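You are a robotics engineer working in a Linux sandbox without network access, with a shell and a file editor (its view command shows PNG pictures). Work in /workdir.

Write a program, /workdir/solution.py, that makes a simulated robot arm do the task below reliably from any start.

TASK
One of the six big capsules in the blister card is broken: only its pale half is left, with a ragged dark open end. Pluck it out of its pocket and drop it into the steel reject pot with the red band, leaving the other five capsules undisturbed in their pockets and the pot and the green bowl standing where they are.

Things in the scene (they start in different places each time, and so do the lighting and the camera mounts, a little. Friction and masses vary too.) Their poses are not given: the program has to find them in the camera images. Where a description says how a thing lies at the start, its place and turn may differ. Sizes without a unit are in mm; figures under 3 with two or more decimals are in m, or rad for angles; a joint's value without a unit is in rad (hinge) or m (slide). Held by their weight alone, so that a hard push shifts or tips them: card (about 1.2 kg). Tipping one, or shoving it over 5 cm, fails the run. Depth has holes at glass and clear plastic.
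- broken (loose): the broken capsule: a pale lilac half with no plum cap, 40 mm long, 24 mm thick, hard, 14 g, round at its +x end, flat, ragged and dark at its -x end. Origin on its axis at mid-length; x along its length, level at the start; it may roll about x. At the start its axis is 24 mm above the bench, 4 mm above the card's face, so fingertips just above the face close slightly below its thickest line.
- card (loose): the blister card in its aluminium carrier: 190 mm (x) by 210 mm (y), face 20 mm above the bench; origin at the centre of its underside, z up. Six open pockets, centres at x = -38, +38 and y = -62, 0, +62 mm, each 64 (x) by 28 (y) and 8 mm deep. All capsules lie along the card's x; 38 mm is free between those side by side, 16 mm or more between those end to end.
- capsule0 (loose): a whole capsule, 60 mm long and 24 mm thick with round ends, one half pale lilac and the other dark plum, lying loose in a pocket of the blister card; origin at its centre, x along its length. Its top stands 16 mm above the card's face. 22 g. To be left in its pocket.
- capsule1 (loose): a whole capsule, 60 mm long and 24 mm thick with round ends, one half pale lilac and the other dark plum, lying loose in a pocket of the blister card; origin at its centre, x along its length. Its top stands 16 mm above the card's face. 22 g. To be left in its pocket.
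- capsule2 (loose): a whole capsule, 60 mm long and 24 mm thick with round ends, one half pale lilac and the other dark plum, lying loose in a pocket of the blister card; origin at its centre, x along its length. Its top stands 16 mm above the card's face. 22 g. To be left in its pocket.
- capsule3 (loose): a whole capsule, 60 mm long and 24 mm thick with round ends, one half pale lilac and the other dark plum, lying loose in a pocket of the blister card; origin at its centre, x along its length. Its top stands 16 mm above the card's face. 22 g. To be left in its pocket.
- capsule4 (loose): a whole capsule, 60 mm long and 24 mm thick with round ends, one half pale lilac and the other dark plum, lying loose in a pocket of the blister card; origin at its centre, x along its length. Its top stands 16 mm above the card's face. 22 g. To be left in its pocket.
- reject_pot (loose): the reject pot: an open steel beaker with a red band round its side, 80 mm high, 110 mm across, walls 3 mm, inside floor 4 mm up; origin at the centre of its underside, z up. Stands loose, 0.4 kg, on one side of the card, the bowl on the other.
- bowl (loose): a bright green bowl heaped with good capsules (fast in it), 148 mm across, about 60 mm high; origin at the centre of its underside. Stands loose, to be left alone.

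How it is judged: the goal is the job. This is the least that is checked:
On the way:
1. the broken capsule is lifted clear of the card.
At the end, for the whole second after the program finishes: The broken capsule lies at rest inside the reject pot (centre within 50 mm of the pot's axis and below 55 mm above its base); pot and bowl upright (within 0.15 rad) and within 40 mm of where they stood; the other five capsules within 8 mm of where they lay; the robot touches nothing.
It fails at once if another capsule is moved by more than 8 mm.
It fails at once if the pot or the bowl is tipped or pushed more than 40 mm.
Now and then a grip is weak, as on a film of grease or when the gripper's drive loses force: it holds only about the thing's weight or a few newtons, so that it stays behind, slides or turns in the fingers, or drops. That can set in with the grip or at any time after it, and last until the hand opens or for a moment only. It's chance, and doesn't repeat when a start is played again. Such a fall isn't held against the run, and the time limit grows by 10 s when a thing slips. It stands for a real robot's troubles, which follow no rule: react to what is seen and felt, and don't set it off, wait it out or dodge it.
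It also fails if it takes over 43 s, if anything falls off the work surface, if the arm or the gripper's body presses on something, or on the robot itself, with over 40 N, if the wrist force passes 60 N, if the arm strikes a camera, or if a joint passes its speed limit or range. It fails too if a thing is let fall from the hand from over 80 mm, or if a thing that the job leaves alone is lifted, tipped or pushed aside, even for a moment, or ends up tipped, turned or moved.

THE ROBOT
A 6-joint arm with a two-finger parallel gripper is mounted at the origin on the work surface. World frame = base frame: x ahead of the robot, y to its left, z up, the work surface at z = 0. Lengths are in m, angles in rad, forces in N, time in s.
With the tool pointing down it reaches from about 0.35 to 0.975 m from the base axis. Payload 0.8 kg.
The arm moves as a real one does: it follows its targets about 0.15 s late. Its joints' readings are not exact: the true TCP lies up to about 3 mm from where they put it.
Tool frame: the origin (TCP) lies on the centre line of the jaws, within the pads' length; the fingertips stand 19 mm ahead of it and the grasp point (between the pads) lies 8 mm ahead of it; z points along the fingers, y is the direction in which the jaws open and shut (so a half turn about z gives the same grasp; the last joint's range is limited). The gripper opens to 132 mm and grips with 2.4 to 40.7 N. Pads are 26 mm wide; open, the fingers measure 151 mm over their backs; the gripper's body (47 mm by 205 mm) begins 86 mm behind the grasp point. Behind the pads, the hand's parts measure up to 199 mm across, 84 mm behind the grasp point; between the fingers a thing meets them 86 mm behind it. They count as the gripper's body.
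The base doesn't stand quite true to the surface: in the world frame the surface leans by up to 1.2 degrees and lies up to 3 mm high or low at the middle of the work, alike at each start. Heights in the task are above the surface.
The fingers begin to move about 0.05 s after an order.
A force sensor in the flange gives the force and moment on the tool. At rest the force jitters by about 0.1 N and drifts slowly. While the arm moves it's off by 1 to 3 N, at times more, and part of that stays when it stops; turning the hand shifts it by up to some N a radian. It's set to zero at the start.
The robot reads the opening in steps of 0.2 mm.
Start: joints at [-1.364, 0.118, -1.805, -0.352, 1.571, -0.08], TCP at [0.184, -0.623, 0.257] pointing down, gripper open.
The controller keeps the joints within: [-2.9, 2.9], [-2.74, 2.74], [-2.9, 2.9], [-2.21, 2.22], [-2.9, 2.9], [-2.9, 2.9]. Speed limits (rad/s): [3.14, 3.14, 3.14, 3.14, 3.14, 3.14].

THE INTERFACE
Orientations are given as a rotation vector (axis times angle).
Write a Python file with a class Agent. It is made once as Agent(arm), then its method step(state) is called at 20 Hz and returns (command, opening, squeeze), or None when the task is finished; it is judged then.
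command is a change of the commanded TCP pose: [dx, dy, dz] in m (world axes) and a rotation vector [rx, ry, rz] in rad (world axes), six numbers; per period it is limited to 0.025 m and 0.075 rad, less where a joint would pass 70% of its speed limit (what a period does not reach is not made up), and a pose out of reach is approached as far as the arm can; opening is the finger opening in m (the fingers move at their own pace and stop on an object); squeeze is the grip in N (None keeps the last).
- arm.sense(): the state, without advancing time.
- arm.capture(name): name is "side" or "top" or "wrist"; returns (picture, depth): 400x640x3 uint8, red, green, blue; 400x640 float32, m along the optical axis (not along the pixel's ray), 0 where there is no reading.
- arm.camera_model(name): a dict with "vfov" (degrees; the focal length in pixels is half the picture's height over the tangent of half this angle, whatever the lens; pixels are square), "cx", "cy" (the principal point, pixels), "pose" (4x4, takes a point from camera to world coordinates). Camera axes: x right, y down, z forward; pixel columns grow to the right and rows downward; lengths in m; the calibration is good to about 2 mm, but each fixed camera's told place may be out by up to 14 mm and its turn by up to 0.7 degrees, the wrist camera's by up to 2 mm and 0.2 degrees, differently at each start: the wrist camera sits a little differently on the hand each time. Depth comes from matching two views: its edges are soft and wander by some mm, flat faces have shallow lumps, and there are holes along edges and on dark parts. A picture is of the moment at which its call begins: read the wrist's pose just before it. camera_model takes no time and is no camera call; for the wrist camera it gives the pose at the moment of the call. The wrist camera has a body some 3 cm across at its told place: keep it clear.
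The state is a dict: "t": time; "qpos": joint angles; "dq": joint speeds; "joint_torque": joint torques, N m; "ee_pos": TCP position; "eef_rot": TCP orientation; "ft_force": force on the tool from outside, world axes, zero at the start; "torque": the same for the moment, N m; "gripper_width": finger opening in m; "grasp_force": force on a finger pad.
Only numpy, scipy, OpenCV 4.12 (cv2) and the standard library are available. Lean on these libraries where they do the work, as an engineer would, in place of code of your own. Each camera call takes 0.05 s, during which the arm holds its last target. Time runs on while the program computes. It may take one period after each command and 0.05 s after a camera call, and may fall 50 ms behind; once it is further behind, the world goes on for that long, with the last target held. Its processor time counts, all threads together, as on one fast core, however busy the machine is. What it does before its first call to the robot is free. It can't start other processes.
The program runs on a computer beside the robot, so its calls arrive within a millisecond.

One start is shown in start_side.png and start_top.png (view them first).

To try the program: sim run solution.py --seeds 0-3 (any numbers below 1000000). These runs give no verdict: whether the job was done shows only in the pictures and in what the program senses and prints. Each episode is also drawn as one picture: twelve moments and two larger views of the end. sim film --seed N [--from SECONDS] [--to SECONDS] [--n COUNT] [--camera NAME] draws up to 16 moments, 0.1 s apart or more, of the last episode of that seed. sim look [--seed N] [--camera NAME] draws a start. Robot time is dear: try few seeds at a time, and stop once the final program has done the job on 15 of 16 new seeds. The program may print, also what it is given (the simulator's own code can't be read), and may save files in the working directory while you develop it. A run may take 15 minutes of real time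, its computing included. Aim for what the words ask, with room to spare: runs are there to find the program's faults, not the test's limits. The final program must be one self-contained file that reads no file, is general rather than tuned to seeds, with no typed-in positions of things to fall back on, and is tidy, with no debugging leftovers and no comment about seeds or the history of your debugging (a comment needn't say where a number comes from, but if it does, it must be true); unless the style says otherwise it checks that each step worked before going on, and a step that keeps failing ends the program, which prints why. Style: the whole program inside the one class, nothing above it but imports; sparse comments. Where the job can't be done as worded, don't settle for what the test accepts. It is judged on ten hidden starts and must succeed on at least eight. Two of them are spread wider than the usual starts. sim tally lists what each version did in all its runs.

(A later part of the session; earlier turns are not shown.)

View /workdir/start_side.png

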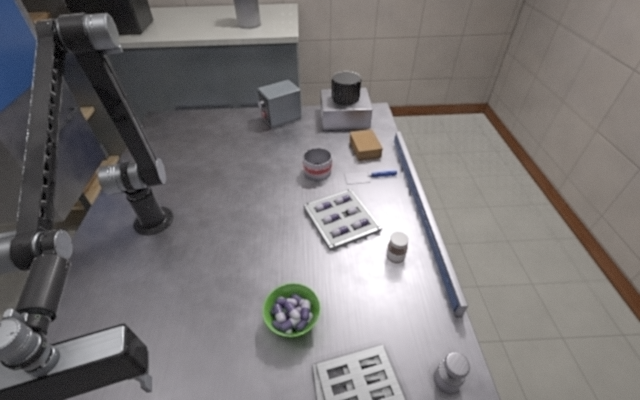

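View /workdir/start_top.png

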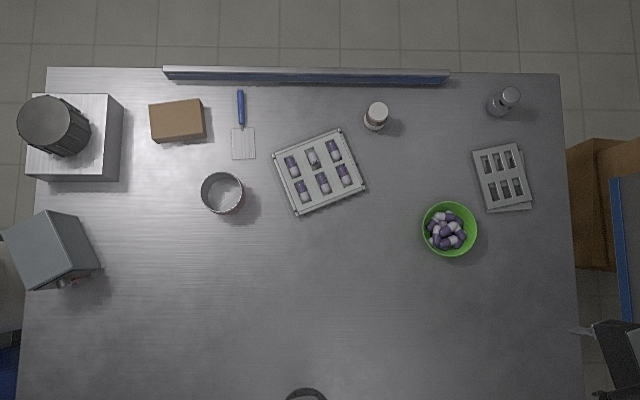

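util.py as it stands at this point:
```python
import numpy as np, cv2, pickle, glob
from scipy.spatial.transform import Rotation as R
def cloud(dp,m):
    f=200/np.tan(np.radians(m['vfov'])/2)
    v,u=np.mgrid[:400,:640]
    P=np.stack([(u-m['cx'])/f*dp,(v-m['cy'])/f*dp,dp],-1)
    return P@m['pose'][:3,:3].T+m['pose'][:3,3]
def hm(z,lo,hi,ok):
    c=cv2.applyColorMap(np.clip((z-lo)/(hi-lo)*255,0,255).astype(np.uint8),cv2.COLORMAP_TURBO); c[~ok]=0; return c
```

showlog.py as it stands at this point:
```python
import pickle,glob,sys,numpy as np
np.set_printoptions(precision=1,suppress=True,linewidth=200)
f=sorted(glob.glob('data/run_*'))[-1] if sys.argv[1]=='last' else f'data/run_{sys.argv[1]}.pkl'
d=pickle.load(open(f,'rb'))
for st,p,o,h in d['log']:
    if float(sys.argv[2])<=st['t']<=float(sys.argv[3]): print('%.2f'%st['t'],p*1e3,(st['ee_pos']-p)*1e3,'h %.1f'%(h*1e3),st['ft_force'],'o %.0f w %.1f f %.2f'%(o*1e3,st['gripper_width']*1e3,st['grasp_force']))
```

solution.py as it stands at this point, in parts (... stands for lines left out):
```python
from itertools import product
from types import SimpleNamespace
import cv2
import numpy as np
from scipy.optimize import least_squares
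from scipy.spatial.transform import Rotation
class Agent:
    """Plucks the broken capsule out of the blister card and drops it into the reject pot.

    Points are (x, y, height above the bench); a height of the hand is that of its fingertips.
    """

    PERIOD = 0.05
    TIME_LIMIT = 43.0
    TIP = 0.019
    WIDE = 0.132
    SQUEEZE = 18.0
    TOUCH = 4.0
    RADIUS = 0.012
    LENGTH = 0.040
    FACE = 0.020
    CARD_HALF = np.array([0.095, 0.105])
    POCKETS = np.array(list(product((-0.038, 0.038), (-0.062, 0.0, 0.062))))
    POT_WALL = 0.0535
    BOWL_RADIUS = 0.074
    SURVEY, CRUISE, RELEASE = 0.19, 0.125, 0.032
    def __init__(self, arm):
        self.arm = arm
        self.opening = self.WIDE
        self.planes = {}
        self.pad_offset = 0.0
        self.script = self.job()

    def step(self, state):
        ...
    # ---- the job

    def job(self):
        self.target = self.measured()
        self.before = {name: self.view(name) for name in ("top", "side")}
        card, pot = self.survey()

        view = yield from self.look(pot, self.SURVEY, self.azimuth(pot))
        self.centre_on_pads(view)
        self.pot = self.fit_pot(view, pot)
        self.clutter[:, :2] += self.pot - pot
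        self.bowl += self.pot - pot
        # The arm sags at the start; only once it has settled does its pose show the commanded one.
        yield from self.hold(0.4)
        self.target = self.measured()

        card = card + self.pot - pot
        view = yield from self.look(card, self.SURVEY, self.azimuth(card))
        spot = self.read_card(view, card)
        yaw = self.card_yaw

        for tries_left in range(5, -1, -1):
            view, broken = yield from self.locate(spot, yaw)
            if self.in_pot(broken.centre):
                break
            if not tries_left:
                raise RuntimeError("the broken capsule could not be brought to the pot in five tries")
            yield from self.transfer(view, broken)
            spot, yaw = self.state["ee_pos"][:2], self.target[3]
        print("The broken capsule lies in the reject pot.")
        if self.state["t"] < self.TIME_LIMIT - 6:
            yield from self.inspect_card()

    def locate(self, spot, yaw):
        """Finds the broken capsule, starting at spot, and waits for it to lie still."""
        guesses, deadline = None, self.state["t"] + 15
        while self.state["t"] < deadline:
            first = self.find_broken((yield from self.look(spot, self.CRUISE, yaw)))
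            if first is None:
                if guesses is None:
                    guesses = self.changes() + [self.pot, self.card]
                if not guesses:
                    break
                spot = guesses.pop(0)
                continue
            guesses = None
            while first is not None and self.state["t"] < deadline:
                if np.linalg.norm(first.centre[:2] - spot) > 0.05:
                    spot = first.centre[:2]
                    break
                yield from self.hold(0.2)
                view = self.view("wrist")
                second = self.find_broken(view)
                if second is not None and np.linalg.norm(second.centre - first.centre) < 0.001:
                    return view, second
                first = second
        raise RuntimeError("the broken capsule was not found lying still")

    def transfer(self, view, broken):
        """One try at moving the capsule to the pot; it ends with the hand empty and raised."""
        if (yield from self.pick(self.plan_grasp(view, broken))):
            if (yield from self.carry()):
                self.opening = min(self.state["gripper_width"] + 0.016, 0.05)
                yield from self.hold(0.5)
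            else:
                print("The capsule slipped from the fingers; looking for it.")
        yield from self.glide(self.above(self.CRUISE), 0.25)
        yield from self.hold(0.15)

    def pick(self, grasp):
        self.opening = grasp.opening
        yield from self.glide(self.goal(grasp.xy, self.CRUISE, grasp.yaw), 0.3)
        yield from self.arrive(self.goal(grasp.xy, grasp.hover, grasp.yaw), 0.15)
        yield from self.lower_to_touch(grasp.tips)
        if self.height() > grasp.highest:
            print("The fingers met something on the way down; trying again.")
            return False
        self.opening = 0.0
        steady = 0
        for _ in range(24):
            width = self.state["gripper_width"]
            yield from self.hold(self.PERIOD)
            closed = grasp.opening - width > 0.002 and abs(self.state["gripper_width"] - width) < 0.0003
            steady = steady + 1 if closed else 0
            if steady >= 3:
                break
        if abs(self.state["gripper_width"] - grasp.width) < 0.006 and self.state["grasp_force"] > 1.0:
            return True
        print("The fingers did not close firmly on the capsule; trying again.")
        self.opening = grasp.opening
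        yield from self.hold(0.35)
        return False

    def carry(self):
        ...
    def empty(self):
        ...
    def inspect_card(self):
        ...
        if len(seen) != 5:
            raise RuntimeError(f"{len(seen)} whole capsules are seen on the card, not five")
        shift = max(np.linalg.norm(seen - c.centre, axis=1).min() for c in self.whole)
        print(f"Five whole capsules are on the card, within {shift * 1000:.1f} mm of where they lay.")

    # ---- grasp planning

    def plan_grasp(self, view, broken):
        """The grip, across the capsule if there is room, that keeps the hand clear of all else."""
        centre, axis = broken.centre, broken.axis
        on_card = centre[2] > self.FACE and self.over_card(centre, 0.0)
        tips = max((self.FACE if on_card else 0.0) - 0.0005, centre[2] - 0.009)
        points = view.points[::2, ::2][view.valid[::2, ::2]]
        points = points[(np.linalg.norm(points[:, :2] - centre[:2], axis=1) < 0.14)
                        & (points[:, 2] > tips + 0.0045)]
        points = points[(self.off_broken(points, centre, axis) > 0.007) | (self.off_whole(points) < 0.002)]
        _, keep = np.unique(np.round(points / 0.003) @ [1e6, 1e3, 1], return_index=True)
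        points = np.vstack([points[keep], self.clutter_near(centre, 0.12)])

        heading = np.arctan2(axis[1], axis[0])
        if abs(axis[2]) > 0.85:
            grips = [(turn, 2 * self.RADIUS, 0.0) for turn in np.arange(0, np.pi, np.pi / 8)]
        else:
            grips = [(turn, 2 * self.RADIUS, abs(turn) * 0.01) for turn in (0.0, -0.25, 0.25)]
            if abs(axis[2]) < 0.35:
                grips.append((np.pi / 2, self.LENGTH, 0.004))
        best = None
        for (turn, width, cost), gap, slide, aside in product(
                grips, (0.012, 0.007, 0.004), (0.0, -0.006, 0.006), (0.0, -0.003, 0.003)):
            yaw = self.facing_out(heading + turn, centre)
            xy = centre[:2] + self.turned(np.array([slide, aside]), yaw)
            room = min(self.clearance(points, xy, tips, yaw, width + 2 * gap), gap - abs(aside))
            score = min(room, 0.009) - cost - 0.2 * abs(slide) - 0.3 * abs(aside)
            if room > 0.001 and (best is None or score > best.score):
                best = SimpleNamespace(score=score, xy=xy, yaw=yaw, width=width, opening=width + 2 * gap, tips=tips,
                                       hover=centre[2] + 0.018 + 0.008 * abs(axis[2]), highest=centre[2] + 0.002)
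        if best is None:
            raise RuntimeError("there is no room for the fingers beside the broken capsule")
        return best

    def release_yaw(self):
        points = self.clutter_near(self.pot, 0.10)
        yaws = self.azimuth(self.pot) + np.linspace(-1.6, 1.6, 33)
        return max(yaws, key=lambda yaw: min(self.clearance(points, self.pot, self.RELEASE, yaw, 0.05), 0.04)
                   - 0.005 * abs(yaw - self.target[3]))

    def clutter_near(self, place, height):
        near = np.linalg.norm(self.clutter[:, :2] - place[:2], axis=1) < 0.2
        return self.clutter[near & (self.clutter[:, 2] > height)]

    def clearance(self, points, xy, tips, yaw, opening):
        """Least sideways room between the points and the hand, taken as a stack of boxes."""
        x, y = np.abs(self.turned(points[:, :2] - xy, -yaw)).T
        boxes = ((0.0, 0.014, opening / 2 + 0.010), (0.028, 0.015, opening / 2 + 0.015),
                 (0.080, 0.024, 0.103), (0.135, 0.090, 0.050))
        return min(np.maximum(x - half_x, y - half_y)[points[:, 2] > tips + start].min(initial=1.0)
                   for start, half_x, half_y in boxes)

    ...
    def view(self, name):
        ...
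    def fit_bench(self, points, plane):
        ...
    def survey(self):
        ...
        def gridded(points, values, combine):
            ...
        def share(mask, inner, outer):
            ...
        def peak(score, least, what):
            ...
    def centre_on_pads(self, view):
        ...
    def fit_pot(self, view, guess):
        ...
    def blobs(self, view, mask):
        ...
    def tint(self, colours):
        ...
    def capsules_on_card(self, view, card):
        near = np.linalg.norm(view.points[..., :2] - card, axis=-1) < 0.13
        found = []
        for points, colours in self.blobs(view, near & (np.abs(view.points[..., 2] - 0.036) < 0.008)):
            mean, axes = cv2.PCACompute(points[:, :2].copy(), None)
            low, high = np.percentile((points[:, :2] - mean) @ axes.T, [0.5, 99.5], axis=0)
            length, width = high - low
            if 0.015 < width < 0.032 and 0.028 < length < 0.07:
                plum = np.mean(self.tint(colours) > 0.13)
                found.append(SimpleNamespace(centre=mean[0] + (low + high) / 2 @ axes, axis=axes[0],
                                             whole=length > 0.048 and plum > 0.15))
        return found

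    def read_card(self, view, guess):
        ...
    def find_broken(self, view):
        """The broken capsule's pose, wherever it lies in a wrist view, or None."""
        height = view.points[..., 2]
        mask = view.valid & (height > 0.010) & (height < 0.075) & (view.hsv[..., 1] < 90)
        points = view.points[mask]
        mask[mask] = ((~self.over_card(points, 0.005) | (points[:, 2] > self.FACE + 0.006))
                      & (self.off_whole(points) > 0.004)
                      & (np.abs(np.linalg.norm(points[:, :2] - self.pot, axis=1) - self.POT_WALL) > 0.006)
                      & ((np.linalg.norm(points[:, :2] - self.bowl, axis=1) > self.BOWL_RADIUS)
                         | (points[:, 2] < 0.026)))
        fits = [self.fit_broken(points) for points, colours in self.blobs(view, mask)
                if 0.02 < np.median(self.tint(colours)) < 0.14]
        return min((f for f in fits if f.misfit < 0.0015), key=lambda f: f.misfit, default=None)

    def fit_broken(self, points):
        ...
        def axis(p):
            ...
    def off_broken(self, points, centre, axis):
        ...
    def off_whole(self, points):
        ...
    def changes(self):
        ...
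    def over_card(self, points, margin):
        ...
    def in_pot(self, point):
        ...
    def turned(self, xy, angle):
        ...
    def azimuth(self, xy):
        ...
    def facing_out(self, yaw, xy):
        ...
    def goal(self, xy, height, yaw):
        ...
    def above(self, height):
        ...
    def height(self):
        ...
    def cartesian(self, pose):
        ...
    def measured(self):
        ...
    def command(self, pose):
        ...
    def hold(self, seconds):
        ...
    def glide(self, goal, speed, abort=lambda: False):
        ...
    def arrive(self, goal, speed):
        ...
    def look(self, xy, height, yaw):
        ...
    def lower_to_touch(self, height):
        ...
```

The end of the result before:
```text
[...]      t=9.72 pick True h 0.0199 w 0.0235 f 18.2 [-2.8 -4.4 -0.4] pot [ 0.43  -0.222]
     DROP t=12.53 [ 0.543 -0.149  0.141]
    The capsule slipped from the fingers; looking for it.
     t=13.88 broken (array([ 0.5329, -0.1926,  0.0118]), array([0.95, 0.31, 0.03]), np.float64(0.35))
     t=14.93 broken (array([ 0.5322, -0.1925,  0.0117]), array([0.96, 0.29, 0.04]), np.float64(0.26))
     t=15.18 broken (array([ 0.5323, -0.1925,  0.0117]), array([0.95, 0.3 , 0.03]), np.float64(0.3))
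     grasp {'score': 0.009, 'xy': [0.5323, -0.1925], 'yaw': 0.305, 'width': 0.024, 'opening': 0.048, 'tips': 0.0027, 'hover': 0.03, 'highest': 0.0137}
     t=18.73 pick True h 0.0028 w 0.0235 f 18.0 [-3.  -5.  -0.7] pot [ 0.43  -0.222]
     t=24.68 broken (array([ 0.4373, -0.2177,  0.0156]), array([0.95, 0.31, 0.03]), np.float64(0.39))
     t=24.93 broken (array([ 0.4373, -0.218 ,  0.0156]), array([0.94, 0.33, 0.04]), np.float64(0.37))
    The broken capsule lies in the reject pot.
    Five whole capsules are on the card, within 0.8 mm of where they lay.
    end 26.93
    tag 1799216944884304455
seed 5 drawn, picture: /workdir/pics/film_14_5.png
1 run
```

```bash
cd /workdir; mk(){ (cat solution.py dev_tail.py; echo "DROPS=$1"; cat drop_tail.py; echo "$2") > drop.py; }
mk "[('from',0.012)]"; sim run drop.py --seeds 3
mk "[('to',0.078)]"; sim run drop.py --seeds 2
mk "[('to',0.15)]" "    def locate(self,spot,yaw):
        self.k=getattr(self,'k',0)+1
        if self.k==2: spot=self.card+(self.card-self.pot)*0.5
        return (yield from super().locate(spot,yaw))
    def changes(self):
        c=super().changes(); print(' changes',c); return c"; sim run drop.py --seeds 6
```

```text
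seed 3: ran (31.67 s, 0.07 s of it while the program computed)
  peaks (forces smoothed over 0.04 s; joint_speed as a share of its limit): {'wrist_N': 3.13, 'joint_speed': 0.25}
  printed:
     t=8.32 broken (array([ 0.5704, -0.1151,  0.0238]), array([ 0.95, -0.32,  0.04]), np.float64(0.34))
     t=8.57 broken (array([ 0.5703, -0.1149,  0.0236]), array([ 0.95, -0.31,  0.04]), np.float64(0.32))
     grasp {'score': 0.009, 'xy': [0.5703, -0.1149], 'yaw': -0.3105, 'width': 0.024, 'opening': 0.048, 'tips': 0.0195, 'hover': 0.042, 'highest': 0.0256}
     t=11.93 pick True h 0.0196 w 0.0235 f 18.0 [-2.3  1.  -2.1] pot [0.649 0.268]
     DROP t=13.68 [ 0.58  -0.103  0.146]
    The capsule slipped from the fingers; looking for it.
     t=15.03 broken (array([ 0.565 , -0.1156,  0.0237]), array([ 0.94, -0.33,  0.04]), np.float64(0.31))
     t=16.23 broken (array([ 0.5652, -0.1159,  0.0237]), array([ 0.95, -0.31,  0.05]), np.float64(0.31))
     t=16.48 broken (array([ 0.5657, -0.1161,  0.0237]), array([ 0.95, -0.32,  0.03]), np.float64(0.34))
     grasp {'score': 0.009, 'xy': [0.5657, -0.1161], 'yaw': -0.3236, 'width': 0.024, 'opening': 0.048, 'tips': 0.0195, 'hover': 0.0419, 'highest': 0.0257}
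     t=19.82 pick True h 0.0196 w 0.0235 f 18.0 [-1.8  0.8 -1.1] pot [0.649 0.268]
     t=27.88 broken (array([0.657 , 0.2665, 0.0156]), array([ 0.95, -0.3 ,  0.03]), np.float64(0.35))
     t=28.12 broken (array([0.6565, 0.2667, 0.0156]), array([ 0.96, -0.28,  0.04]), np.float64(0.38))
    The broken capsule lies in the reject pot.
    Five whole capsules are on the card, within 2.7 mm of where they lay.
    end 30.32
    tag 1799217014206197925
seed 3 drawn, picture: /workdir/pics/film_15_3.png
1 run
seed 2: ran (21.9 s)
  peaks (forces smoothed over 0.04 s; joint_speed as a share of its limit): {'wrist_N': 2.88, 'joint_speed': 0.21}
  printed:
     t=8.90 broken (array([ 0.6377, -0.11  ,  0.0237]), array([1.  , 0.08, 0.05]), np.float64(0.29))
     t=9.15 broken (array([ 0.6378, -0.1099,  0.0237]), array([1.  , 0.06, 0.04]), np.float64(0.28))
     grasp {'score': 0.009, 'xy': [0.6378, -0.1099], 'yaw': 0.0639, 'width': 0.024, 'opening': 0.048, 'tips': 0.0195, 'hover': 0.0421, 'highest': 0.0257}
     t=12.50 pick True h 0.0201 w 0.0235 f 18.4 [-1.5  3.1  0.6] pot [0.539 0.395]
     DROP t=16.70 [0.577 0.332 0.143]
    The capsule slipped from the fingers; looking for it.
     t=18.05 broken (array([0.526 , 0.396 , 0.0156]), array([-0.73,  0.68,  0.02]), np.float64(0.4))
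     t=18.30 broken (array([0.5259, 0.3961, 0.0157]), array([-0.76,  0.65,  0.03]), np.float64(0.46))
    The broken capsule lies in the reject pot.
    Five whole capsules are on the card, within 0.5 mm of where they lay.
    end 20.55
    tag 1799217077982415176
seed 2 drawn, picture: /workdir/pics/film_16_2.png
1 run
seed 6: ran (37.19 s, 0.44 s of it while the program computed)
  peaks (forces smoothed over 0.04 s; joint_speed as a share of its limit): {'wrist_N': 2.94, 'joint_speed': 0.41}
  printed:
     t=9.22 broken (array([0.465 , 0.0919, 0.0238]), array([1.  , 0.01, 0.05]), np.float64(0.33))
     t=9.47 broken (array([0.465 , 0.0919, 0.0238]), array([1.  , 0.01, 0.05]), np.float64(0.28))
     grasp {'score': 0.009, 'xy': [0.465, 0.0919], 'yaw': 0.0141, 'width': 0.024, 'opening': 0.048, 'tips': 0.0195, 'hover': 0.0422, 'highest': 0.0258}
     t=13.03 pick True h 0.0197 w 0.0235 f 18.0 [-7.1 -1.5 -0.8] pot [0.492 0.436]
     DROP t=15.93 [0.509 0.288 0.146]
    The capsule slipped from the fingers; looking for it.
     t=18.68 broken None
     changes [array([0.5751363 , 0.36483708], dtype=float32)]
     t=21.18 broken (array([0.5827, 0.3737, 0.0117]), array([ 0.24, -0.97,  0.06]), np.float64(0.31))
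     t=21.49 broken (array([0.5827, 0.3735, 0.0117]), array([ 0.26, -0.97,  0.04]), np.float64(0.31))
     grasp {'score': 0.009, 'xy': [0.5827, 0.3735], 'yaw': 1.8323, 'width': 0.024, 'opening': 0.048, 'tips': 0.0027, 'hover': 0.03, 'highest': 0.0137}
     t=27.04 pick True h 0.0029 w 0.0235 f 18.0 [ -5.5 -10.8  -0.6] pot [0.492 0.436]
     t=32.99 broken (array([0.4916, 0.4358, 0.0158]), array([ 0.24, -0.97,  0.02]), np.float64(0.41))
     t=33.24 broken (array([0.4918, 0.4358, 0.0157]), array([ 0.24, -0.97,  0.02]), np.float64(0.46))
    The broken capsule lies in the reject pot.
    Five whole capsules are on the card, within 0.4 mm of where they lay.
    end 35.84
    tag 1799217119810579525
seed 6 drawn, picture: /workdir/pics/film_17_6.png
1 run
```

```bash
cd /workdir; python3 - <<'E'
s=open('solution.py').read()
def rep(a,b,n=1):
    global s
    assert s.count(a)==n,(a,s.count(a))
    s=s.replace(a,b)
rep("    TIME_LIMIT = 43.0\n","")
rep("        self.pad_offset = 0.0\n","        self.pad_offset = 0.0\n        self.time_limit = 43.0\n")
rep('''        view = yield from self.look(pot, self.SURVEY, self.azimuth(pot))
        self.centre_on_pads(view)
        self.pot = self.fit_pot(view, pot)
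''','''        self.pot = yield from self.examine(pot, self.fit_pot)
''')
rep('''        self.target = self.measured()

        card = card + self.pot - pot
        view = yield from self.look(card, self.SURVEY, self.azimuth(card))
        spot = self.read_card(view, card)
''','''        self.target = self.measured()

        spot = yield from self.examine(card + self.pot - pot, self.read_card)
''')
rep('''        if self.state["t"] < self.TIME_LIMIT - 6:
            yield from self.inspect_card()
''','''        if self.time_left() > 7:
            yield from self.inspect_card()

    def time_left(self):
        return self.time_limit - self.state["t"]

    def examine(self, place, read):
        """Reads a wrist view of the place, from other heights if the first will not do."""
        for extra in (0.0, 0.05, -0.03):
            view = yield from self.look(place, self.SURVEY + extra, self.azimuth(place))
            self.centre_on_pads(view)
            try:
                return read(view, place)
            except RuntimeError as why:
                failure = why
        raise failure
''')
rep('''        guesses, deadline = None, self.state["t"] + 15
        while self.state["t"] < deadline:''','''        guesses = None
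        while self.time_left() > 5:''')
rep('''                if not guesses:
                    break
''','''                if not guesses:
                    raise RuntimeError("the broken capsule is nowhere to be seen")
''')
rep('''self.state["t"] < deadline:''','''self.time_left() > 5:''')
rep('''"the broken capsule was not found lying still"''','''"time ran out before the broken capsule was seen lying still"''')
rep('''                print("The capsule slipped from the fingers; looking for it.")
''','''                print("The capsule slipped from the fingers; looking for it.")
                self.time_limit += 10
''')
rep('''            if 0.015 < width < 0.032 and 0.028 < length < 0.07:
                plum = np.mean(self.tint(colours) > 0.13)
                found.append(SimpleNamespace(centre=mean[0] + (low + high) / 2 @ axes, axis=axes[0],
                                             whole=length > 0.048 and plum > 0.15))
''','''            centre = mean[0] + (low + high) / 2 @ axes
            if 0.015 < width < 0.032 and 0.028 < length < 0.07 and np.linalg.norm(centre - card) < 0.105:
                plum = np.mean(self.tint(colours) > 0.13)
                found.append(SimpleNamespace(centre=centre, axis=axes[0], whole=length > 0.048 and plum > 0.15))
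''')
open('solution.py','w').write(s)
E
cat > synth.py <<'E'
import pickle,glob,sys,numpy as np,cv2
from solution import Agent
from util import cloud
np.set_printoptions(precision=4,suppress=True,linewidth=200)
class Fake:
    def sense(s): return s.cur[4]
    def camera_model(s,n): return s.cur[3]
    def capture(s,n): return s.cur[1],s.cur[2]
def load(f):
    d=pickle.load(open(f,'rb')); sh=d['shots']; arm=Fake(); a=Agent(arm); a.state=sh[0][4]; a.before={}
    for x in sh[:2]: arm.cur=x; a.before[x[0]]=a.view(x[0])
    card,pot=a.survey(); arm.cur=sh[2]; v=a.view('wrist'); a.centre_on_pads(v); a.pot=a.fit_pot(v,pot)
    a.clutter[:,:2]+=a.pot-pot; a.bowl+=a.pot-pot
    arm.cur=sh[3]; v=a.view('wrist'); a.read_card(v,card+a.pot-pot); a.err=a.card-(card+a.pot-pot)
    return a,arm,sh
def put(a,shot,c,ax):
    n,im,dp,m,st=shot; im=im.copy(); o=m['pose'][:3,3]; D=cloud(np.ones_like(dp),m)-o
    pl=a.planes['wrist']; cw=c+[0,0,pl@[c[0],c[1],1]]
    k=np.linalg.norm(np.cross(D,cw-o),axis=-1)/np.linalg.norm(D,axis=-1)<0.026
    d=D[k]; t=np.full(len(d),0.15)
    for _ in range(60): s=a.off_broken(o+d*t[:,None],cw,ax); t=np.minimum(t+s/np.linalg.norm(d,axis=1),1)
    z=np.full(dp.shape,9.); z[k]=np.where(s<2e-4,t,9); hit=(z<np.where(dp>0,dp,1))
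    new=np.where(hit,z+np.random.randn(*z.shape)*5e-4,dp).astype(np.float32); ok=(new>0).astype(np.float32)
    bl=cv2.GaussianBlur(new,(0,0),1.0)/np.maximum(cv2.GaussianBlur(ok,(0,0),1.0),1e-3)
    new=np.where((cv2.dilate(hit.astype(np.uint8),np.ones((5,5)))>0)&(new>0),bl,new).astype(np.float32)
    im[hit]=(140,135,148); return (n,im,new,m,st)
if __name__=='__main__':
  for f in sorted(glob.glob('data/run_*'))[:4]:
    a,arm,sh=load(f); arm.cur=sh[-1]; v=a.view('wrist'); print(f,'empty view:',a.find_broken(v))
    W=lambda x,y,h: np.r_[a.card+a.turned(np.array([x,y]),a.card_yaw),h]
    A=lambda y,p=0: np.array([np.cos(a.card_yaw+y)*np.cos(p),np.sin(a.card_yaw+y)*np.cos(p),np.sin(p)])
    cases={'lane mid':(W(.038,.031,.032),A(0)),'lane lean':(W(-.038,.0235,.032),A(0)),'lane skew':(W(.038,-.031,.032),A(.4)),'cross':(W(0,.031,.032),A(0)),'cross diag':(W(0,.031,.032),A(.8)),
     'across top':(W(.038,.028,.040),A(1.57,-.45)),'edge':(W(.0,.118,.012),A(0)),'edge perp':(W(.02,-.126,.012),A(1.57)),'edge end':(W(.108,.0,.012),A(1.57)),'edge tilt':(W(0,.112,.022),A(-1.57,.55)),'upright':(W(.0,.09,.04),A(0,1.5707)),'upright lane':(W(.038,.031,.04),A(0,1.5707)),'upright bench':(W(0.05,-.14,.02),A(0,1.5707)),'outer':(W(.038,.0855,.032),A(3.14))}
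    for name,(c,ax) in cases.items():
        arm.cur=put(a,sh[-1],c,ax); v=a.view('wrist'); b=a.find_broken(v)
        if b is None: print('  ',name,'NOT FOUND'); continue
        try: g=a.plan_grasp(v,b); r='w %.0f open %.0f tips %.1f score %.1f turn %.2f'%(g.width*1e3,g.opening*1e3,g.tips*1e3,g.score*1e3,(g.yaw-np.arctan2(ax[1],ax[0])+.7)%np.pi-.7)
        except RuntimeError as e: r='NO PLAN'
        print('  ',name,'err',((b.centre-c)*1e3).round(1),'cos %.2f'%(b.axis@ax),'mis %.2f'%(b.misfit*1e3),r)
E
python3 synth.py
python3 - <<'E'
from synth import *
for f in sorted(glob.glob('data/run_*')):
    a,arm,sh=load(f); out=[]
    ob=a.blobs
    def bl(v,m):
        r=ob(v,m); out.append([(round(float(np.median(a.tint(c))),3),round(a.fit_broken(p).misfit*1e3,1)) for p,c in r]); return r
    a.blobs=bl
    for x in sh[2:]:
        if x[0]=='wrist': arm.cur=x; a.find_broken(a.view('wrist'))
    print(a.err,a.pad_offset,str(out).replace('np.float64',''))
E
```

```text
data/run_1799216742918852129.pkl empty view: None
   lane mid err [-0.2 -1.  -0.1] cos 1.00 mis 0.20 w 40 open 64 tips 22.9 score 2.0 turn 1.58
   lane lean err [-0.5 -1.1 -0.1] cos 1.00 mis 0.30 w 40 open 64 tips 22.9 score 4.1 turn 1.57
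   lane skew err [-0.  -1.  -0.1] cos 1.00 mis 0.23 NO PLAN
   cross err [-0.4 -1.  -0.1] cos 1.00 mis 0.24 w 40 open 64 tips 22.9 score 1.9 turn 1.56
   cross diag err [-0.1 -1.2 -0.1] cos 1.00 mis 0.27 NO PLAN
   across top err [ 0.1 -0.9 -0.3] cos 1.00 mis 0.43 w 24 open 48 tips 30.7 score 7.8 turn -0.01
   edge err [-0.2 -1.2 -0.1] cos 1.00 mis 0.17 w 40 open 54 tips 2.9 score -2.8 turn 1.58
   edge perp err [ 0.4 -1.8 -0. ] cos 1.00 mis 0.25 w 24 open 48 tips 3.0 score 7.8 turn 0.00
   edge end err [-0.1 -1.2 -0.1] cos 1.00 mis 0.17 w 40 open 54 tips 2.9 score -1.2 turn 1.56
   edge tilt err [ 0.1 -0.6 -0.3] cos 1.00 mis 0.24 NO PLAN
   upright err [-0.1 -0.5 -0.3] cos 1.00 mis 0.59 w 24 open 48 tips 30.7 score 7.8 turn 1.40
   upright lane err [ 0.1 -0.1 -0.2] cos 0.99 mis 0.35 w 24 open 48 tips 30.8 score 9.0 turn 1.42
   upright bench err [ 0.4 -1.4 -0.3] cos 1.00 mis 0.46 w 24 open 48 tips 10.7 score 9.0 turn 1.84
   outer err [ 0.4 -0.8 -0.1] cos 1.00 mis 0.25 w 40 open 64 tips 22.9 score -3.1 turn 1.57
data/run_1799216742968583192.pkl empty view: None
   lane mid err [ 0.2  0.9 -0.1] cos 1.00 mis 0.21 w 40 open 64 tips 22.9 score 2.1 turn 1.57
   lane lean err [-0.1  1.1 -0.1] cos 1.00 mis 0.27 w 40 open 64 tips 22.9 score -1.7 turn 1.58
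   lane skew err [ 0.2  0.7 -0.1] cos 1.00 mis 0.22 NO PLAN
   cross err [-0.   1.  -0.1] cos 1.00 mis 0.25 w 40 open 64 tips 22.9 score 1.0 turn 1.57
   cross diag err [ 0.2  0.7 -0.2] cos 1.00 mis 0.28 NO PLAN
   across top err [ 0.5  0.7 -0.3] cos 1.00 mis 0.45 w 24 open 48 tips 30.7 score 8.7 turn -0.01
   edge err [ 0.   0.8 -0.1] cos 1.00 mis 0.18 w 40 open 64 tips 2.9 score -3.4 turn 1.57
   edge perp err [-3.1 -4.4 -0. ] cos -1.00 mis 0.25 w 24 open 48 tips 3.0 score 9.0 turn 0.01
   edge end err [ 0.1  0.6 -0.1] cos 1.00 mis 0.17 w 40 open 64 tips 2.9 score -4.2 turn 1.56
   edge tilt err [ 0.6  0.9 -0.3] cos 1.00 mis 0.28 w 24 open 38 tips 12.7 score -0.2 turn 0.01
   upright err [ 0.7  1.4 -0.3] cos 0.99 mis 0.70 w 24 open 48 tips 30.7 score 9.0 turn 0.30
   upright lane err [ 0.7  1.1 -0.2] cos 1.00 mis 0.34 w 24 open 48 tips 30.8 score 9.0 turn 1.57
   upright bench err [ 0.4  0.4 -0.3] cos 1.00 mis 0.41 w 24 open 48 tips 10.7 score 9.0 turn 1.82
   outer err [ 0.7  0.6 -0.1] cos 1.00 mis 0.23 w 24 open 48 tips 22.9 score 9.0 turn 0.01
data/run_1799216881607928578.pkl empty view: None
   lane mid err [-0.3  0.3 -0.2] cos 1.00 mis 0.22 w 40 open 64 tips 22.8 score 0.8 turn 1.58
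   lane lean err [-0.7  0.4 -0.1] cos 1.00 mis 0.29 w 40 open 64 tips 22.9 score -1.2 turn 1.56
   lane skew err [-0.2  0.2 -0.2] cos 1.00 mis 0.21 NO PLAN
   cross err [-0.5  0.4 -0.1] cos 1.00 mis 0.25 w 40 open 54 tips 22.9 score 1.0 turn 1.58
   cross diag err [-0.3  0.  -0.2] cos 1.00 mis 0.21 NO PLAN
   across top err [ 0.   0.1 -0.3] cos 1.00 mis 0.45 w 24 open 48 tips 30.7 score 7.7 turn -0.01
   edge err [-0.5  0.2 -0.2] cos 1.00 mis 0.17 w 40 open 54 tips 2.8 score -1.9 turn 1.57
   edge perp err [ 0.   0.2 -0.2] cos 1.00 mis 0.18 w 24 open 48 tips 2.8 score 7.8 turn 0.00
   edge end err [-0.1  0.2 -0.2] cos 1.00 mis 0.18 w 40 open 64 tips 2.8 score -2.7 turn 1.56
   edge tilt err [ 0.1  0.4 -0.3] cos 1.00 mis 0.27 NO PLAN
   upright err [ 0.   0.9 -0.2] cos 0.99 mis 0.68 w 24 open 48 tips 30.8 score 7.8 turn 1.80
   upright lane err [ 0.2  0.7 -0.2] cos 1.00 mis 0.30 w 24 open 48 tips 30.8 score 9.0 turn 1.50
   upright bench err [-0.  -0.1 -0.3] cos 1.00 mis 0.35 w 24 open 48 tips 10.7 score 9.0 turn 1.59
   outer err [ 0.4  0.1 -0.1] cos 1.00 mis 0.24 w 40 open 64 tips 22.9 score -1.9 turn 1.56
data/run_1799216944884304455.pkl empty view: None
   lane mid err [-0.5  0.7 -0.2] cos 1.00 mis 0.22 w 40 open 64 tips 22.8 score 2.9 turn 1.57
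   lane lean err [-1.   0.4 -0.1] cos 1.00 mis 0.30 w 40 open 64 tips 22.9 score -1.3 turn 1.57
   lane skew err [-0.3  0.5 -0.2] cos 1.00 mis 0.21 w 40 open 64 tips 22.8 score -2.5 turn 1.57
   cross err [-0.8  0.6 -0.1] cos 1.00 mis 0.25 w 40 open 54 tips 22.9 score 2.0 turn 1.57
   cross diag err [-0.5  0.4 -0.1] cos 1.00 mis 0.24 w 24 open 32 tips 22.9 score -2.4 turn 0.25
   across top err [-0.2  0.7 -0.4] cos 1.00 mis 0.61 w 24 open 48 tips 30.6 score 9.0 turn -0.02
   edge err [-0.6  0.4 -0.1] cos 1.00 mis 0.16 NO PLAN
   edge perp err [ 0.1 -1.1 -0. ] cos 1.00 mis 0.28 w 24 open 48 tips 3.0 score 7.8 turn 0.00
   edge end err [-0.4  0.3 -0.1] cos 1.00 mis 0.16 w 40 open 64 tips 2.9 score 0.3 turn 1.56
   edge tilt err [-0.2  0.9 -0.3] cos 1.00 mis 0.26 NO PLAN
   upright err [-0.4  1.  -0.3] cos 1.00 mis 0.54 w 24 open 48 tips 30.7 score 7.8 turn 1.40
   upright lane err [-0.3  1.2 -0.2] cos 1.00 mis 0.32 w 24 open 48 tips 30.8 score 9.0 turn 1.59
   upright bench err [-0.1  0.1 -0.3] cos 1.00 mis 0.42 w 24 open 48 tips 10.7 score 9.0 turn 1.61
   outer err [ 0.3  0.7 -0.2] cos 1.00 mis 0.22 w 40 open 64 tips 22.8 score -2.5 turn 1.57
[-0.0043  0.0014] -0.0008877665 [[(0.051, (0.4))], [(0.046, (0.3))], [(0.047, (0.3))], [(0.046, (0.3))], [(0.05, (0.3))], [(0.05, (0.3))], []]
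[0.0091 0.0042] 0.0009016916 [[(0.0, (4.3))], [(0.004, (2.2)), (0.056, (0.4))], [(0.004, (2.2)), (0.055, (0.3))], [(0.003, (2.4)), (0.055, (0.3))], [(0.057, (0.4)), (0.0, (2.2))], [(0.057, (0.4)), (0.0, (1.8))], [(0.004, (1.6)), (-0.249, (1.2))]]
[-0.0057  0.0046] 0.0002473481 [[(0.017, (1.5)), (0.021, (1.5))], [(0.045, (0.3))], [(0.047, (0.3))], [(0.047, (0.3))], [(0.049, (0.4))], [(0.048, (0.5))], [(0.02, (3.4)), (0.054, (0.4))], [(0.02, (3.3)), (0.055, (0.3))], [(0.008, (4.2))]]
[0.0009 0.009 ] 0.00070325285 [[], [(0.036, (2.1)), (0.061, (0.4))], [(0.036, (3.3)), (0.062, (0.3))], [(0.036, (3.2)), (0.062, (0.3))], [(0.064, (0.3))], [(0.064, (0.3))], [(0.065, (0.3))], [(0.075, (0.4))], [(0.074, (0.4))], [(0.034, (3.1))]]
[ 0.0016 -0.0054] 0.0004169792 [[], [(0.054, (0.3))], [(0.056, (0.3))], [(0.056, (0.3))], [(0.057, (0.3))], [(0.055, (0.3))], [(0.056, (0.3))], [(0.058, (0.3))], [(0.058, (0.4))], []]
[0.0034 0.0048] 0.0005439222 [[(0.02, (3.1))], [(0.061, (0.4))], [(0.063, (0.3))], [(0.062, (0.3))], [(0.058, (0.4))], [(0.058, (0.5))], []]
[-0.0026  0.0116] 0.0008370504 [[], [(0.054, (0.3))], [(0.054, (0.3))], [(0.054, (0.3))], [], [(0.053, (0.3)), (0.026, (2.0))], [(0.053, (0.3)), (0.027, (2.0))], [(0.059, (0.4))], [(0.058, (0.5))], []]
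```

```bash
cd /workdir; python3 - <<'E'
s=open('solution.py').read()
def rep(a,b,n=1):
    global s
    assert s.count(a)==n,(a,s.count(a))
    s=s.replace(a,b)
i=s.index('    def plan_grasp('); j=s.index('    def release_yaw(')
s=s[:i]+'''    def plan_grasp(self, view, broken):
        """The grip, deep and across the capsule if there is room, that keeps the hand clear of all else."""
        centre, axis = broken.centre, broken.axis
        floor = self.FACE if centre[2] > self.FACE and self.over_card(centre, 0.0) else 0.0
        deepest = max(floor - 0.0005, centre[2] - 0.009)
        points = view.points[::2, ::2][view.valid[::2, ::2]]
        points = points[(np.linalg.norm(points[:, :2] - centre[:2], axis=1) < 0.14) & (points[:, 2] > deepest + 0.004)]
        points = points[(self.off_broken(points, centre, axis) > 0.007) | (self.off_whole(points) < 0.002)]
        _, keep = np.unique(np.round(points / 0.003) @ [1e6, 1e3, 1], return_index=True)
        points = np.vstack([points[keep], self.clutter_near(centre, 0.12)])

        best, best_score = None, -np.inf
        for turn in np.arange(12) * np.pi / 12:
            yaw = self.facing_out(self.azimuth(axis) + turn, centre)
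            endwise = self.turned(axis[:2], -yaw)[1]
            low, high = self.extent(endwise)
            for gap, slide, aside, rise in product((0.012, 0.007, 0.004), (0.0, -0.005, 0.005, -0.01, 0.01),
                                                   (0.0, -0.003, 0.003), (0.0, 0.006)):
                tips, opening = deepest + rise, high - low + 2 * gap
                cost = (0.003 * abs(endwise) + 0.2 * abs(slide) + 0.3 * abs(aside) + 0.4 * rise
                        + 0.008 * abs(endwise) * np.sqrt(1 - endwise ** 2))
                room = min(gap - abs(aside), 0.009)
                if tips > max(centre[2] - 0.002, deepest) or room - cost <= best_score:
                    continue
                xy = centre[:2] + self.turned(np.array([slide, (low + high) / 2 + aside]), yaw)
                room = min(room, self.clearance(points, xy, tips, yaw, opening))
                if room > 0.001 and room - cost > best_score:
                    best_score = room - cost
                    best = SimpleNamespace(xy=xy, yaw=yaw, opening=opening, tips=tips, highest=centre[2] + 0.002,
                                           hover=centre[2] + self.extent(axis[2])[1] + 0.006)
        if best is None:
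            raise RuntimeError("there is no room for the fingers beside the broken capsule")
        return best

    def extent(self, cosine):
        """How far the broken capsule reaches either way along a direction at this cosine to its axis."""
        dome, flat = (self.LENGTH / 2 - self.RADIUS) * cosine, -self.LENGTH / 2 * cosine
        rim = self.RADIUS * np.sqrt(1 - cosine ** 2)
        return min(dome - self.RADIUS, flat - rim), max(dome + self.RADIUS, flat + rim)

'''+s[j:]
rep("boxes = ((0.0, 0.014,","boxes = ((0.0045, 0.014,")
rep('''abs(self.state["gripper_width"] - grasp.width) < 0.006 and''','''0.018 < self.state["gripper_width"] < 0.048 and''')
rep("f.misfit < 0.0015","f.misfit < 0.0011")
rep('''self.opening = min(self.state["gripper_width"] + 0.016, 0.05)''','''self.opening = self.state["gripper_width"] + 0.014''')
open('solution.py','w').write(s)
t=open('synth.py').read()
t=t.replace("g=a.plan_grasp(v,b); r='w %.0f open %.0f tips %.1f score %.1f turn %.2f'%(g.width*1e3,g.opening*1e3,g.tips*1e3,g.score*1e3,","t0=time.process_time(); g=a.plan_grasp(v,b); r='ms %.0f open %.0f tips %.1f off %s turn %.2f'%((time.process_time()-t0)*1e3,g.opening*1e3,g.tips*1e3,(a.turned(g.xy-b.centre[:2],-g.yaw)*1e3).round(),").replace("import pickle","import time,pickle").replace("[:4]","[:3]")
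open('synth.py','w').write(t)
E
OMP_NUM_THREADS=1 python3 synth.py
```

```text
data/run_1799216742918852129.pkl empty view: None
   lane mid err [-0.2 -0.9 -0.1] cos 1.00 mis 0.23 ms 81 open 64 tips 22.9 off [0. 0.] turn 1.57
   lane lean err [-0.6 -1.1 -0.1] cos 1.00 mis 0.30 ms 17 open 64 tips 22.9 off [0. 0.] turn 1.57
   lane skew err [-0.  -1.1 -0.1] cos 1.00 mis 0.22 ms 77 open 66 tips 28.9 off [ 0. -1.] turn 1.31
   cross err [-0.4 -1.  -0.1] cos 1.00 mis 0.24 ms 30 open 64 tips 22.9 off [-0.  0.] turn 1.57
   cross diag err [-0.  -1.1 -0.2] cos 1.00 mis 0.22 ms 27 open 32 tips 28.8 off [0. 0.] turn -0.00
   across top err [ 0.1 -0.9 -0.3] cos 1.00 mis 0.45 ms 8 open 48 tips 30.7 off [ 5. -0.] turn 0.01
   edge err [-0.2 -1.1 -0.2] cos 1.00 mis 0.16 ms 146 open 54 tips 2.8 off [10.  0.] turn 1.57
   edge perp err [ 0.4 -1.9 -0. ] cos 1.00 mis 0.25 ms 14 open 48 tips 3.0 off [5. 0.] turn 0.00
   edge end err [-0.  -1.1 -0.1] cos 1.00 mis 0.18 ms 141 open 64 tips 2.9 off [10. -0.] turn 1.56
   edge tilt err [ 0.1 -0.7 -0.3] cos 1.00 mis 0.22 ms 17 open 48 tips 18.7 off [0. 0.] turn -0.00
   upright err [-0.1 -0.5 -0.3] cos 1.00 mis 0.59 ms 14 open 49 tips 30.7 off [0. 0.] turn 1.54
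   upright lane err [ 0.1 -0.4 -0.3] cos 1.00 mis 0.31 ms 10 open 48 tips 30.7 off [0. 0.] turn 1.40
   upright bench err [ 0.4 -1.2 -0.3] cos 1.00 mis 0.40 ms 12 open 48 tips 10.7 off [0. 0.] turn 1.89
   outer err [ 0.5 -0.9 -0.1] cos 1.00 mis 0.24 ms 80 open 64 tips 28.9 off [10. -0.] turn 1.57
data/run_1799216742968583192.pkl empty view: None
   lane mid err [ 0.2  0.9 -0.1] cos 1.00 mis 0.18 ms 43 open 64 tips 22.9 off [ 5. -3.] turn 1.57
   lane lean err [-0.2  1.  -0.1] cos 1.00 mis 0.27 ms 44 open 64 tips 28.9 off [5. 0.] turn 1.58
   lane skew err [ 0.3  0.6 -0.2] cos 1.00 mis 0.21 ms 46 open 66 tips 28.8 off [0. 1.] turn 1.30
   cross err [-0.   1.  -0.1] cos 1.00 mis 0.25 ms 26 open 64 tips 28.9 off [0. 0.] turn 1.57
   cross diag err [-0.   0.6 -0.1] cos 1.00 mis 0.24 ms 28 open 64 tips 28.9 off [-0.  2.] turn 0.79
   across top err [ 0.4  0.7 -0.3] cos 1.00 mis 0.43 ms 7 open 48 tips 30.7 off [0. 0.] turn 0.00
   edge err [-0.   0.8 -0.1] cos 1.00 mis 0.18 ms 107 open 64 tips 8.9 off [10.  0.] turn 1.57
   edge perp err [-0.4 -0.5 -0. ] cos 1.00 mis 0.27 ms 13 open 48 tips 3.0 off [-5.  0.] turn -0.00
   edge end err [ 0.3  0.8 -0.1] cos 1.00 mis 0.19 ms 124 open 64 tips 2.9 off [ 5. -0.] turn 1.57
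   edge tilt err [ 0.5  0.8 -0.3] cos 1.00 mis 0.27 ms 11 open 48 tips 18.7 off [0. 0.] turn -0.01
   upright err [ 0.6  1.3 -0.3] cos 0.99 mis 0.64 ms 9 open 49 tips 30.7 off [-0.  0.] turn 1.57
   upright lane err [ 0.6  0.9 -0.2] cos 1.00 mis 0.32 ms 7 open 48 tips 30.8 off [0. 0.] turn 1.59
   upright bench err [ 0.3  0.3 -0.3] cos 1.00 mis 0.45 ms 12 open 48 tips 10.7 off [0. 0.] turn 1.76
   outer err [ 0.7  0.6 -0.1] cos 1.00 mis 0.26 ms 9 open 48 tips 22.9 off [0. 0.] turn 0.00
data/run_1799216881607928578.pkl empty view: None
   lane mid err [-0.3  0.3 -0.1] cos 1.00 mis 0.22 ms 71 open 64 tips 28.9 off [-0.  0.] turn 1.58
   lane lean err [-0.6  0.5 -0.1] cos 1.00 mis 0.30 ms 52 open 64 tips 28.9 off [5. 0.] turn 1.57
   lane skew err [-0.2  0.2 -0.2] cos 1.00 mis 0.21 ms 63 open 66 tips 28.8 off [-0.  1.] turn 1.31
   cross err [-0.5  0.4 -0.1] cos 1.00 mis 0.24 ms 26 open 64 tips 28.9 off [-0.  0.] turn 1.57
   cross diag err [-0.3  0.  -0.1] cos 1.00 mis 0.22 ms 22 open 32 tips 28.9 off [0. 0.] turn 0.00
   across top err [ 0.   0.2 -0.3] cos 1.00 mis 0.48 ms 9 open 48 tips 30.7 off [ 5. -0.] turn 0.00
   edge err [-0.4  0.1 -0.2] cos 1.00 mis 0.17 ms 148 open 64 tips 2.8 off [10.  0.] turn 1.58
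   edge perp err [-0.6 -1.5  0. ] cos 1.00 mis 0.28 ms 14 open 48 tips 3.0 off [-5. -0.] turn -0.00
   edge end err [-0.2 -0.  -0.1] cos 1.00 mis 0.17 ms 158 open 64 tips 2.9 off [10. -0.] turn 1.57
   edge tilt err [ 0.1  0.5 -0.3] cos 1.00 mis 0.29 ms 17 open 48 tips 18.7 off [0. 0.] turn 0.01
   upright err [ 0.   0.9 -0.3] cos 0.99 mis 0.71 ms 14 open 49 tips 30.7 off [-0.  0.] turn 1.67
   upright lane err [ 0.2  0.7 -0.2] cos 1.00 mis 0.31 ms 6 open 48 tips 30.8 off [0. 0.] turn 1.49
   upright bench err [ 0.  -0.1 -0.3] cos 1.00 mis 0.35 ms 11 open 48 tips 10.7 off [ 0. -0.] turn 1.68
   outer err [ 0.4  0.1 -0.1] cos 1.00 mis 0.24 ms 69 open 64 tips 22.9 off [10. -0.] turn 1.57
```

```bash
cd /workdir; sed -i 's/0.4 \* rise/0.7 * rise/' solution.py
mk(){ (cat solution.py dev_tail.py; cat <<E


Logged = Agent
class Agent(Logged):
    done=False
    def carry(self):
        if self.done: return (yield from super().carry())
        self.done=True
        $1
        yield from self.glide(self.above(0.125),0.25)
        yield from self.glide(self.goal(xy,0.125,yaw),0.3)
        yield from self.arrive(self.goal(xy,h,yaw),0.2)
        self.opening=0.028; yield from self.hold(0.3)
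        return False
E
) > drop.py; }
mk "me=self.turned(self.state['ee_pos'][:2]-self.card,-self.card_yaw); xy=self.card+self.turned(np.array([-np.sign(me[0])*0.038,0.031]),self.card_yaw); yaw=self.card_yaw; h=0.042"; sim run drop.py --seeds 1
mk "u=(self.card-self.pot)/np.linalg.norm(self.card-self.pot); xy=self.pot+u*0.094; yaw=self.facing_out(self.azimuth(u)+np.pi/2,xy); h=0.02"; sed -i 's/yield from self.arrive(self.goal(xy,h,yaw),0.2)/yield from self.arrive(self.goal(xy,h,yaw),0.2); yield from self.glide(self.goal(xy-u*0.006,h,yaw),0.1)/' drop.py;  sim run drop.py --seeds 5
```

```text
seed 1: ran (32.57 s, 0.17 s of it while the program computed)
  peaks (forces smoothed over 0.04 s; joint_speed as a share of its limit): {'wrist_N': 2.88, 'joint_speed': 0.42}
  printed:
     t=6.16 broken (array([0.4199, 0.12  , 0.0237]), array([0.97, 0.25, 0.03]), np.float64(0.35))
     t=6.41 broken (array([0.4199, 0.1199, 0.0239]), array([0.96, 0.27, 0.03]), np.float64(0.34))
     grasp {'xy': [0.4199, 0.1199], 'yaw': 0.2696, 'opening': 0.048, 'tips': 0.0195, 'highest': 0.0259, 'hover': 0.0421}
     t=9.96 pick True h 0.0195 w 0.0235 f 18.0 [ 0.7 10.4 -0.1] pot [ 0.367 -0.232]
    The capsule slipped from the fingers; looking for it.
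     t=14.96 broken (array([0.4928, 0.1712, 0.0318]), array([0.97, 0.24, 0.03]), np.float64(0.34))
     t=15.21 broken (array([0.4928, 0.1712, 0.0318]), array([0.97, 0.22, 0.03]), np.float64(0.33))
     grasp {'xy': [0.4926, 0.1711], 'yaw': 1.7966, 'opening': 0.0644, 'tips': 0.0228, 'highest': 0.0338, 'hover': 0.05}
     t=20.17 pick True h 0.0228 w 0.0393 f 18.0 [-8.6 11.9 -1.3] pot [ 0.367 -0.232]
     t=28.47 broken (array([ 0.3744, -0.2376,  0.0158]), array([ 0.87, -0.49,  0.  ]), np.float64(0.44))
     t=28.72 broken (array([ 0.3743, -0.2378,  0.0158]), array([ 0.86, -0.51,  0.01]), np.float64(0.42))
    The broken capsule lies in the reject pot.
    Five whole capsules are on the card, within 1.0 mm of where they lay.
    end 31.22
    tag 1799217375739824028
seed 1 drawn, picture: /workdir/pics/film_18_1.png
1 run
seed 5: ran (30.56 s, 0.06 s of it while the program computed)
  peaks (forces smoothed over 0.04 s; joint_speed as a share of its limit): {'wrist_N': 2.9, 'joint_speed': 0.41}
  printed:
     t=6.11 broken (array([0.6713, 0.0135, 0.0237]), array([0.99, 0.16, 0.03]), np.float64(0.28))
     t=6.36 broken (array([0.6717, 0.0133, 0.0237]), array([0.98, 0.17, 0.03]), np.float64(0.31))
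     grasp {'xy': [0.6717, 0.0133], 'yaw': 0.1732, 'opening': 0.048, 'tips': 0.0195, 'highest': 0.0257, 'hover': 0.042}
     t=9.71 pick True h 0.0199 w 0.0235 f 18.4 [-3.  -4.2 -0.4] pot [ 0.43  -0.222]
    The capsule slipped from the fingers; looking for it.
     t=15.81 broken (array([ 0.4857, -0.1563,  0.0116]), array([ 0.74, -0.67,  0.05]), np.float64(0.31))
     t=16.06 broken (array([ 0.4857, -0.1563,  0.0117]), array([ 0.72, -0.69,  0.05]), np.float64(0.3))
     grasp {'xy': [0.4855, -0.1561], 'yaw': 0.808, 'opening': 0.0646, 'tips': 0.0027, 'highest': 0.0137, 'hover': 0.0301}
     t=21.11 pick True h 0.0028 w 0.0393 f 18.0 [-1.6 -7.2 -0.8] pot [ 0.43  -0.222]
     t=26.96 broken (array([ 0.4367, -0.225 ,  0.0156]), array([ 0.73, -0.68,  0.04]), np.float64(0.38))
     t=27.21 broken (array([ 0.4368, -0.2251,  0.0156]), array([ 0.72, -0.69,  0.04]), np.float64(0.38))
    The broken capsule lies in the reject pot.
    Five whole capsules are on the card, within 1.1 mm of where they lay.
    end 29.21
    tag 1799217432958408060
seed 5 drawn, picture: /workdir/pics/film_19_5.png
1 run
```

```bash
cd /workdir; sed -n 1,165p solution.py; awk 'length>120' solution.py; sim run solution.py --seeds 100-103
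```

```text
from itertools import product
from types import SimpleNamespace

import cv2
import numpy as np
from scipy.optimize import least_squares
from scipy.spatial.transform import Rotation


class Agent:
    """Plucks the broken capsule out of the blister card and drops it into the reject pot.

    Points are (x, y, height above the bench); a height of the hand is that of its fingertips.
    """

    PERIOD = 0.05
    TIP = 0.019
    WIDE = 0.132
    SQUEEZE = 18.0
    TOUCH = 4.0
    RADIUS = 0.012
    LENGTH = 0.040
    FACE = 0.020
    CARD_HALF = np.array([0.095, 0.105])
    POCKETS = np.array(list(product((-0.038, 0.038), (-0.062, 0.0, 0.062))))
    POT_WALL = 0.0535
    BOWL_RADIUS = 0.074
    SURVEY, CRUISE, RELEASE = 0.19, 0.125, 0.032

    def __init__(self, arm):
        self.arm = arm
        self.opening = self.WIDE
        self.planes = {}
        self.pad_offset = 0.0
        self.time_limit = 43.0
        self.script = self.job()

    def step(self, state):
        self.state = state
        try:
            return next(self.script), self.opening, self.SQUEEZE
        except StopIteration:
            return None
        except RuntimeError as why:
            print(f"Stopped: {why}")
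            return None

    # ---- the job

    def job(self):
        self.target = self.measured()
        self.before = {name: self.view(name) for name in ("top", "side")}
        card, pot = self.survey()

        self.pot = yield from self.examine(pot, self.fit_pot)
        self.clutter[:, :2] += self.pot - pot
        self.bowl += self.pot - pot
        # The arm sags at the start; only once it has settled does its pose show the commanded one.
        yield from self.hold(0.4)
        self.target = self.measured()

        spot = yield from self.examine(card + self.pot - pot, self.read_card)
        yaw = self.card_yaw

        for tries_left in range(5, -1, -1):
            view, broken = yield from self.locate(spot, yaw)
            if self.in_pot(broken.centre):
                break
            if not tries_left:
                raise RuntimeError("the broken capsule could not be brought to the pot in five tries")
            yield from self.transfer(view, broken)
            spot, yaw = self.state["ee_pos"][:2], self.target[3]
        print("The broken capsule lies in the reject pot.")
        if self.time_left() > 7:
            yield from self.inspect_card()

    def time_left(self):
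        return self.time_limit - self.state["t"]

    def examine(self, place, read):
        """Reads a wrist view of the place, from other heights if the first will not do."""
        for extra in (0.0, 0.05, -0.03):
            view = yield from self.look(place, self.SURVEY + extra, self.azimuth(place))
            self.centre_on_pads(view)
            try:
                return read(view, place)
            except RuntimeError as why:
                failure = why
        raise failure

    def locate(self, spot, yaw):
        """Finds the broken capsule, starting at spot, and waits for it to lie still."""
        guesses = None
        while self.time_left() > 5:
            first = self.find_broken((yield from self.look(spot, self.CRUISE, yaw)))
            if first is None:
                if guesses is None:
                    guesses = self.changes() + [self.pot, self.card]
                if not guesses:
                    raise RuntimeError("the broken capsule is nowhere to be seen")
                spot = guesses.pop(0)
                continue
            guesses = None
            while first is not None and self.time_left() > 5:
                if np.linalg.norm(first.centre[:2] - spot) > 0.05:
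                    spot = first.centre[:2]
                    break
                yield from self.hold(0.2)
                view = self.view("wrist")
                second = self.find_broken(view)
                if second is not None and np.linalg.norm(second.centre - first.centre) < 0.001:
                    return view, second
                first = second
        raise RuntimeError("time ran out before the broken capsule was seen lying still")

    def transfer(self, view, broken):
        """One try at moving the capsule to the pot; it ends with the hand empty and raised."""
        if (yield from self.pick(self.plan_grasp(view, broken))):
            if (yield from self.carry()):
                self.opening = self.state["gripper_width"] + 0.014
                yield from self.hold(0.5)
            else:
                print("The capsule slipped from the fingers; looking for it.")
                self.time_limit += 10
        yield from self.glide(self.above(self.CRUISE), 0.25)
        yield from self.hold(0.15)

    def pick(self, grasp):
        self.opening = grasp.opening
        yield from self.glide(self.goal(grasp.xy, self.CRUISE, grasp.yaw), 0.3)
        yield from self.arrive(self.goal(grasp.xy, grasp.hover, grasp.yaw), 0.15)
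        yield from self.lower_to_touch(grasp.tips)
        if self.height() > grasp.highest:
            print("The fingers met something on the way down; trying again.")
            return False
        self.opening = 0.0
        steady = 0
        for _ in range(24):
            width = self.state["gripper_width"]
            yield from self.hold(self.PERIOD)
            closed = grasp.opening - width > 0.002 and abs(self.state["gripper_width"] - width) < 0.0003
            steady = steady + 1 if closed else 0
            if steady >= 3:
                break
        if 0.018 < self.state["gripper_width"] < 0.048 and self.state["grasp_force"] > 1.0:
            return True
        print("The fingers did not close firmly on the capsule; trying again.")
        self.opening = grasp.opening
        yield from self.hold(0.35)
        return False

    def carry(self):
        """Lifts the capsule and lowers it into the pot; false as soon as it is lost."""
        yaw = self.release_yaw()
        for goal, speed in ((self.above(self.CRUISE), 0.15), (self.goal(self.pot, self.CRUISE, yaw), 0.22)):
            if not (yield from self.glide(goal, speed, self.empty)):
                return False
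        yield from self.hold(0.15)
        rest = self.state["ft_force"]
        yield from self.glide(self.goal(self.pot, self.RELEASE, yaw), 0.15,
                              lambda: self.empty() or np.linalg.norm(self.state["ft_force"] - rest) > 10)
        yield from self.hold(0.25)
        if self.empty():
            return False
        if self.height() > 0.07:
seed 100: ran (22.62 s, 0.12 s of it while the program computed)
  peaks (forces smoothed over 0.04 s; joint_speed as a share of its limit): {'wrist_N': 2.88, 'joint_speed': 0.23}
  printed:
    The broken capsule lies in the reject pot.
    Five whole capsules are on the card, within 0.7 mm of where they lay.
seed 101: ran (20.92 s, 0.17 s of it while the program computed)
  peaks (forces smoothed over 0.04 s; joint_speed as a share of its limit): {'wrist_N': 2.88, 'joint_speed': 0.22}
  printed:
    The broken capsule lies in the reject pot.
    Five whole capsules are on the card, within 0.7 mm of where they lay.
seed 102: ran (1.57 s, 0.17 s of it while the program computed)
  peaks (forces smoothed over 0.04 s; joint_speed as a share of its limit): {'wrist_N': 2.88, 'joint_speed': 0.04}
  printed:
    Stopped: the green bowl is not seen from above
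seed 103: ran (26.94 s, 0.19 s of it while the program computed)
  peaks (forces smoothed over 0.04 s; joint_speed as a share of its limit): {'wrist_N': 2.88, 'joint_speed': 0.41}
  printed:
    The broken capsule lies in the reject pot.
    Five whole capsules are on the card, within 0.9 mm of where they lay.
seed 100 drawn, picture: /workdir/pics/film_23_100.png
seed 101 drawn, picture: /workdir/pics/film_23_101.png
seed 103 drawn, picture: /workdir/pics/film_23_103.png
4 run
```

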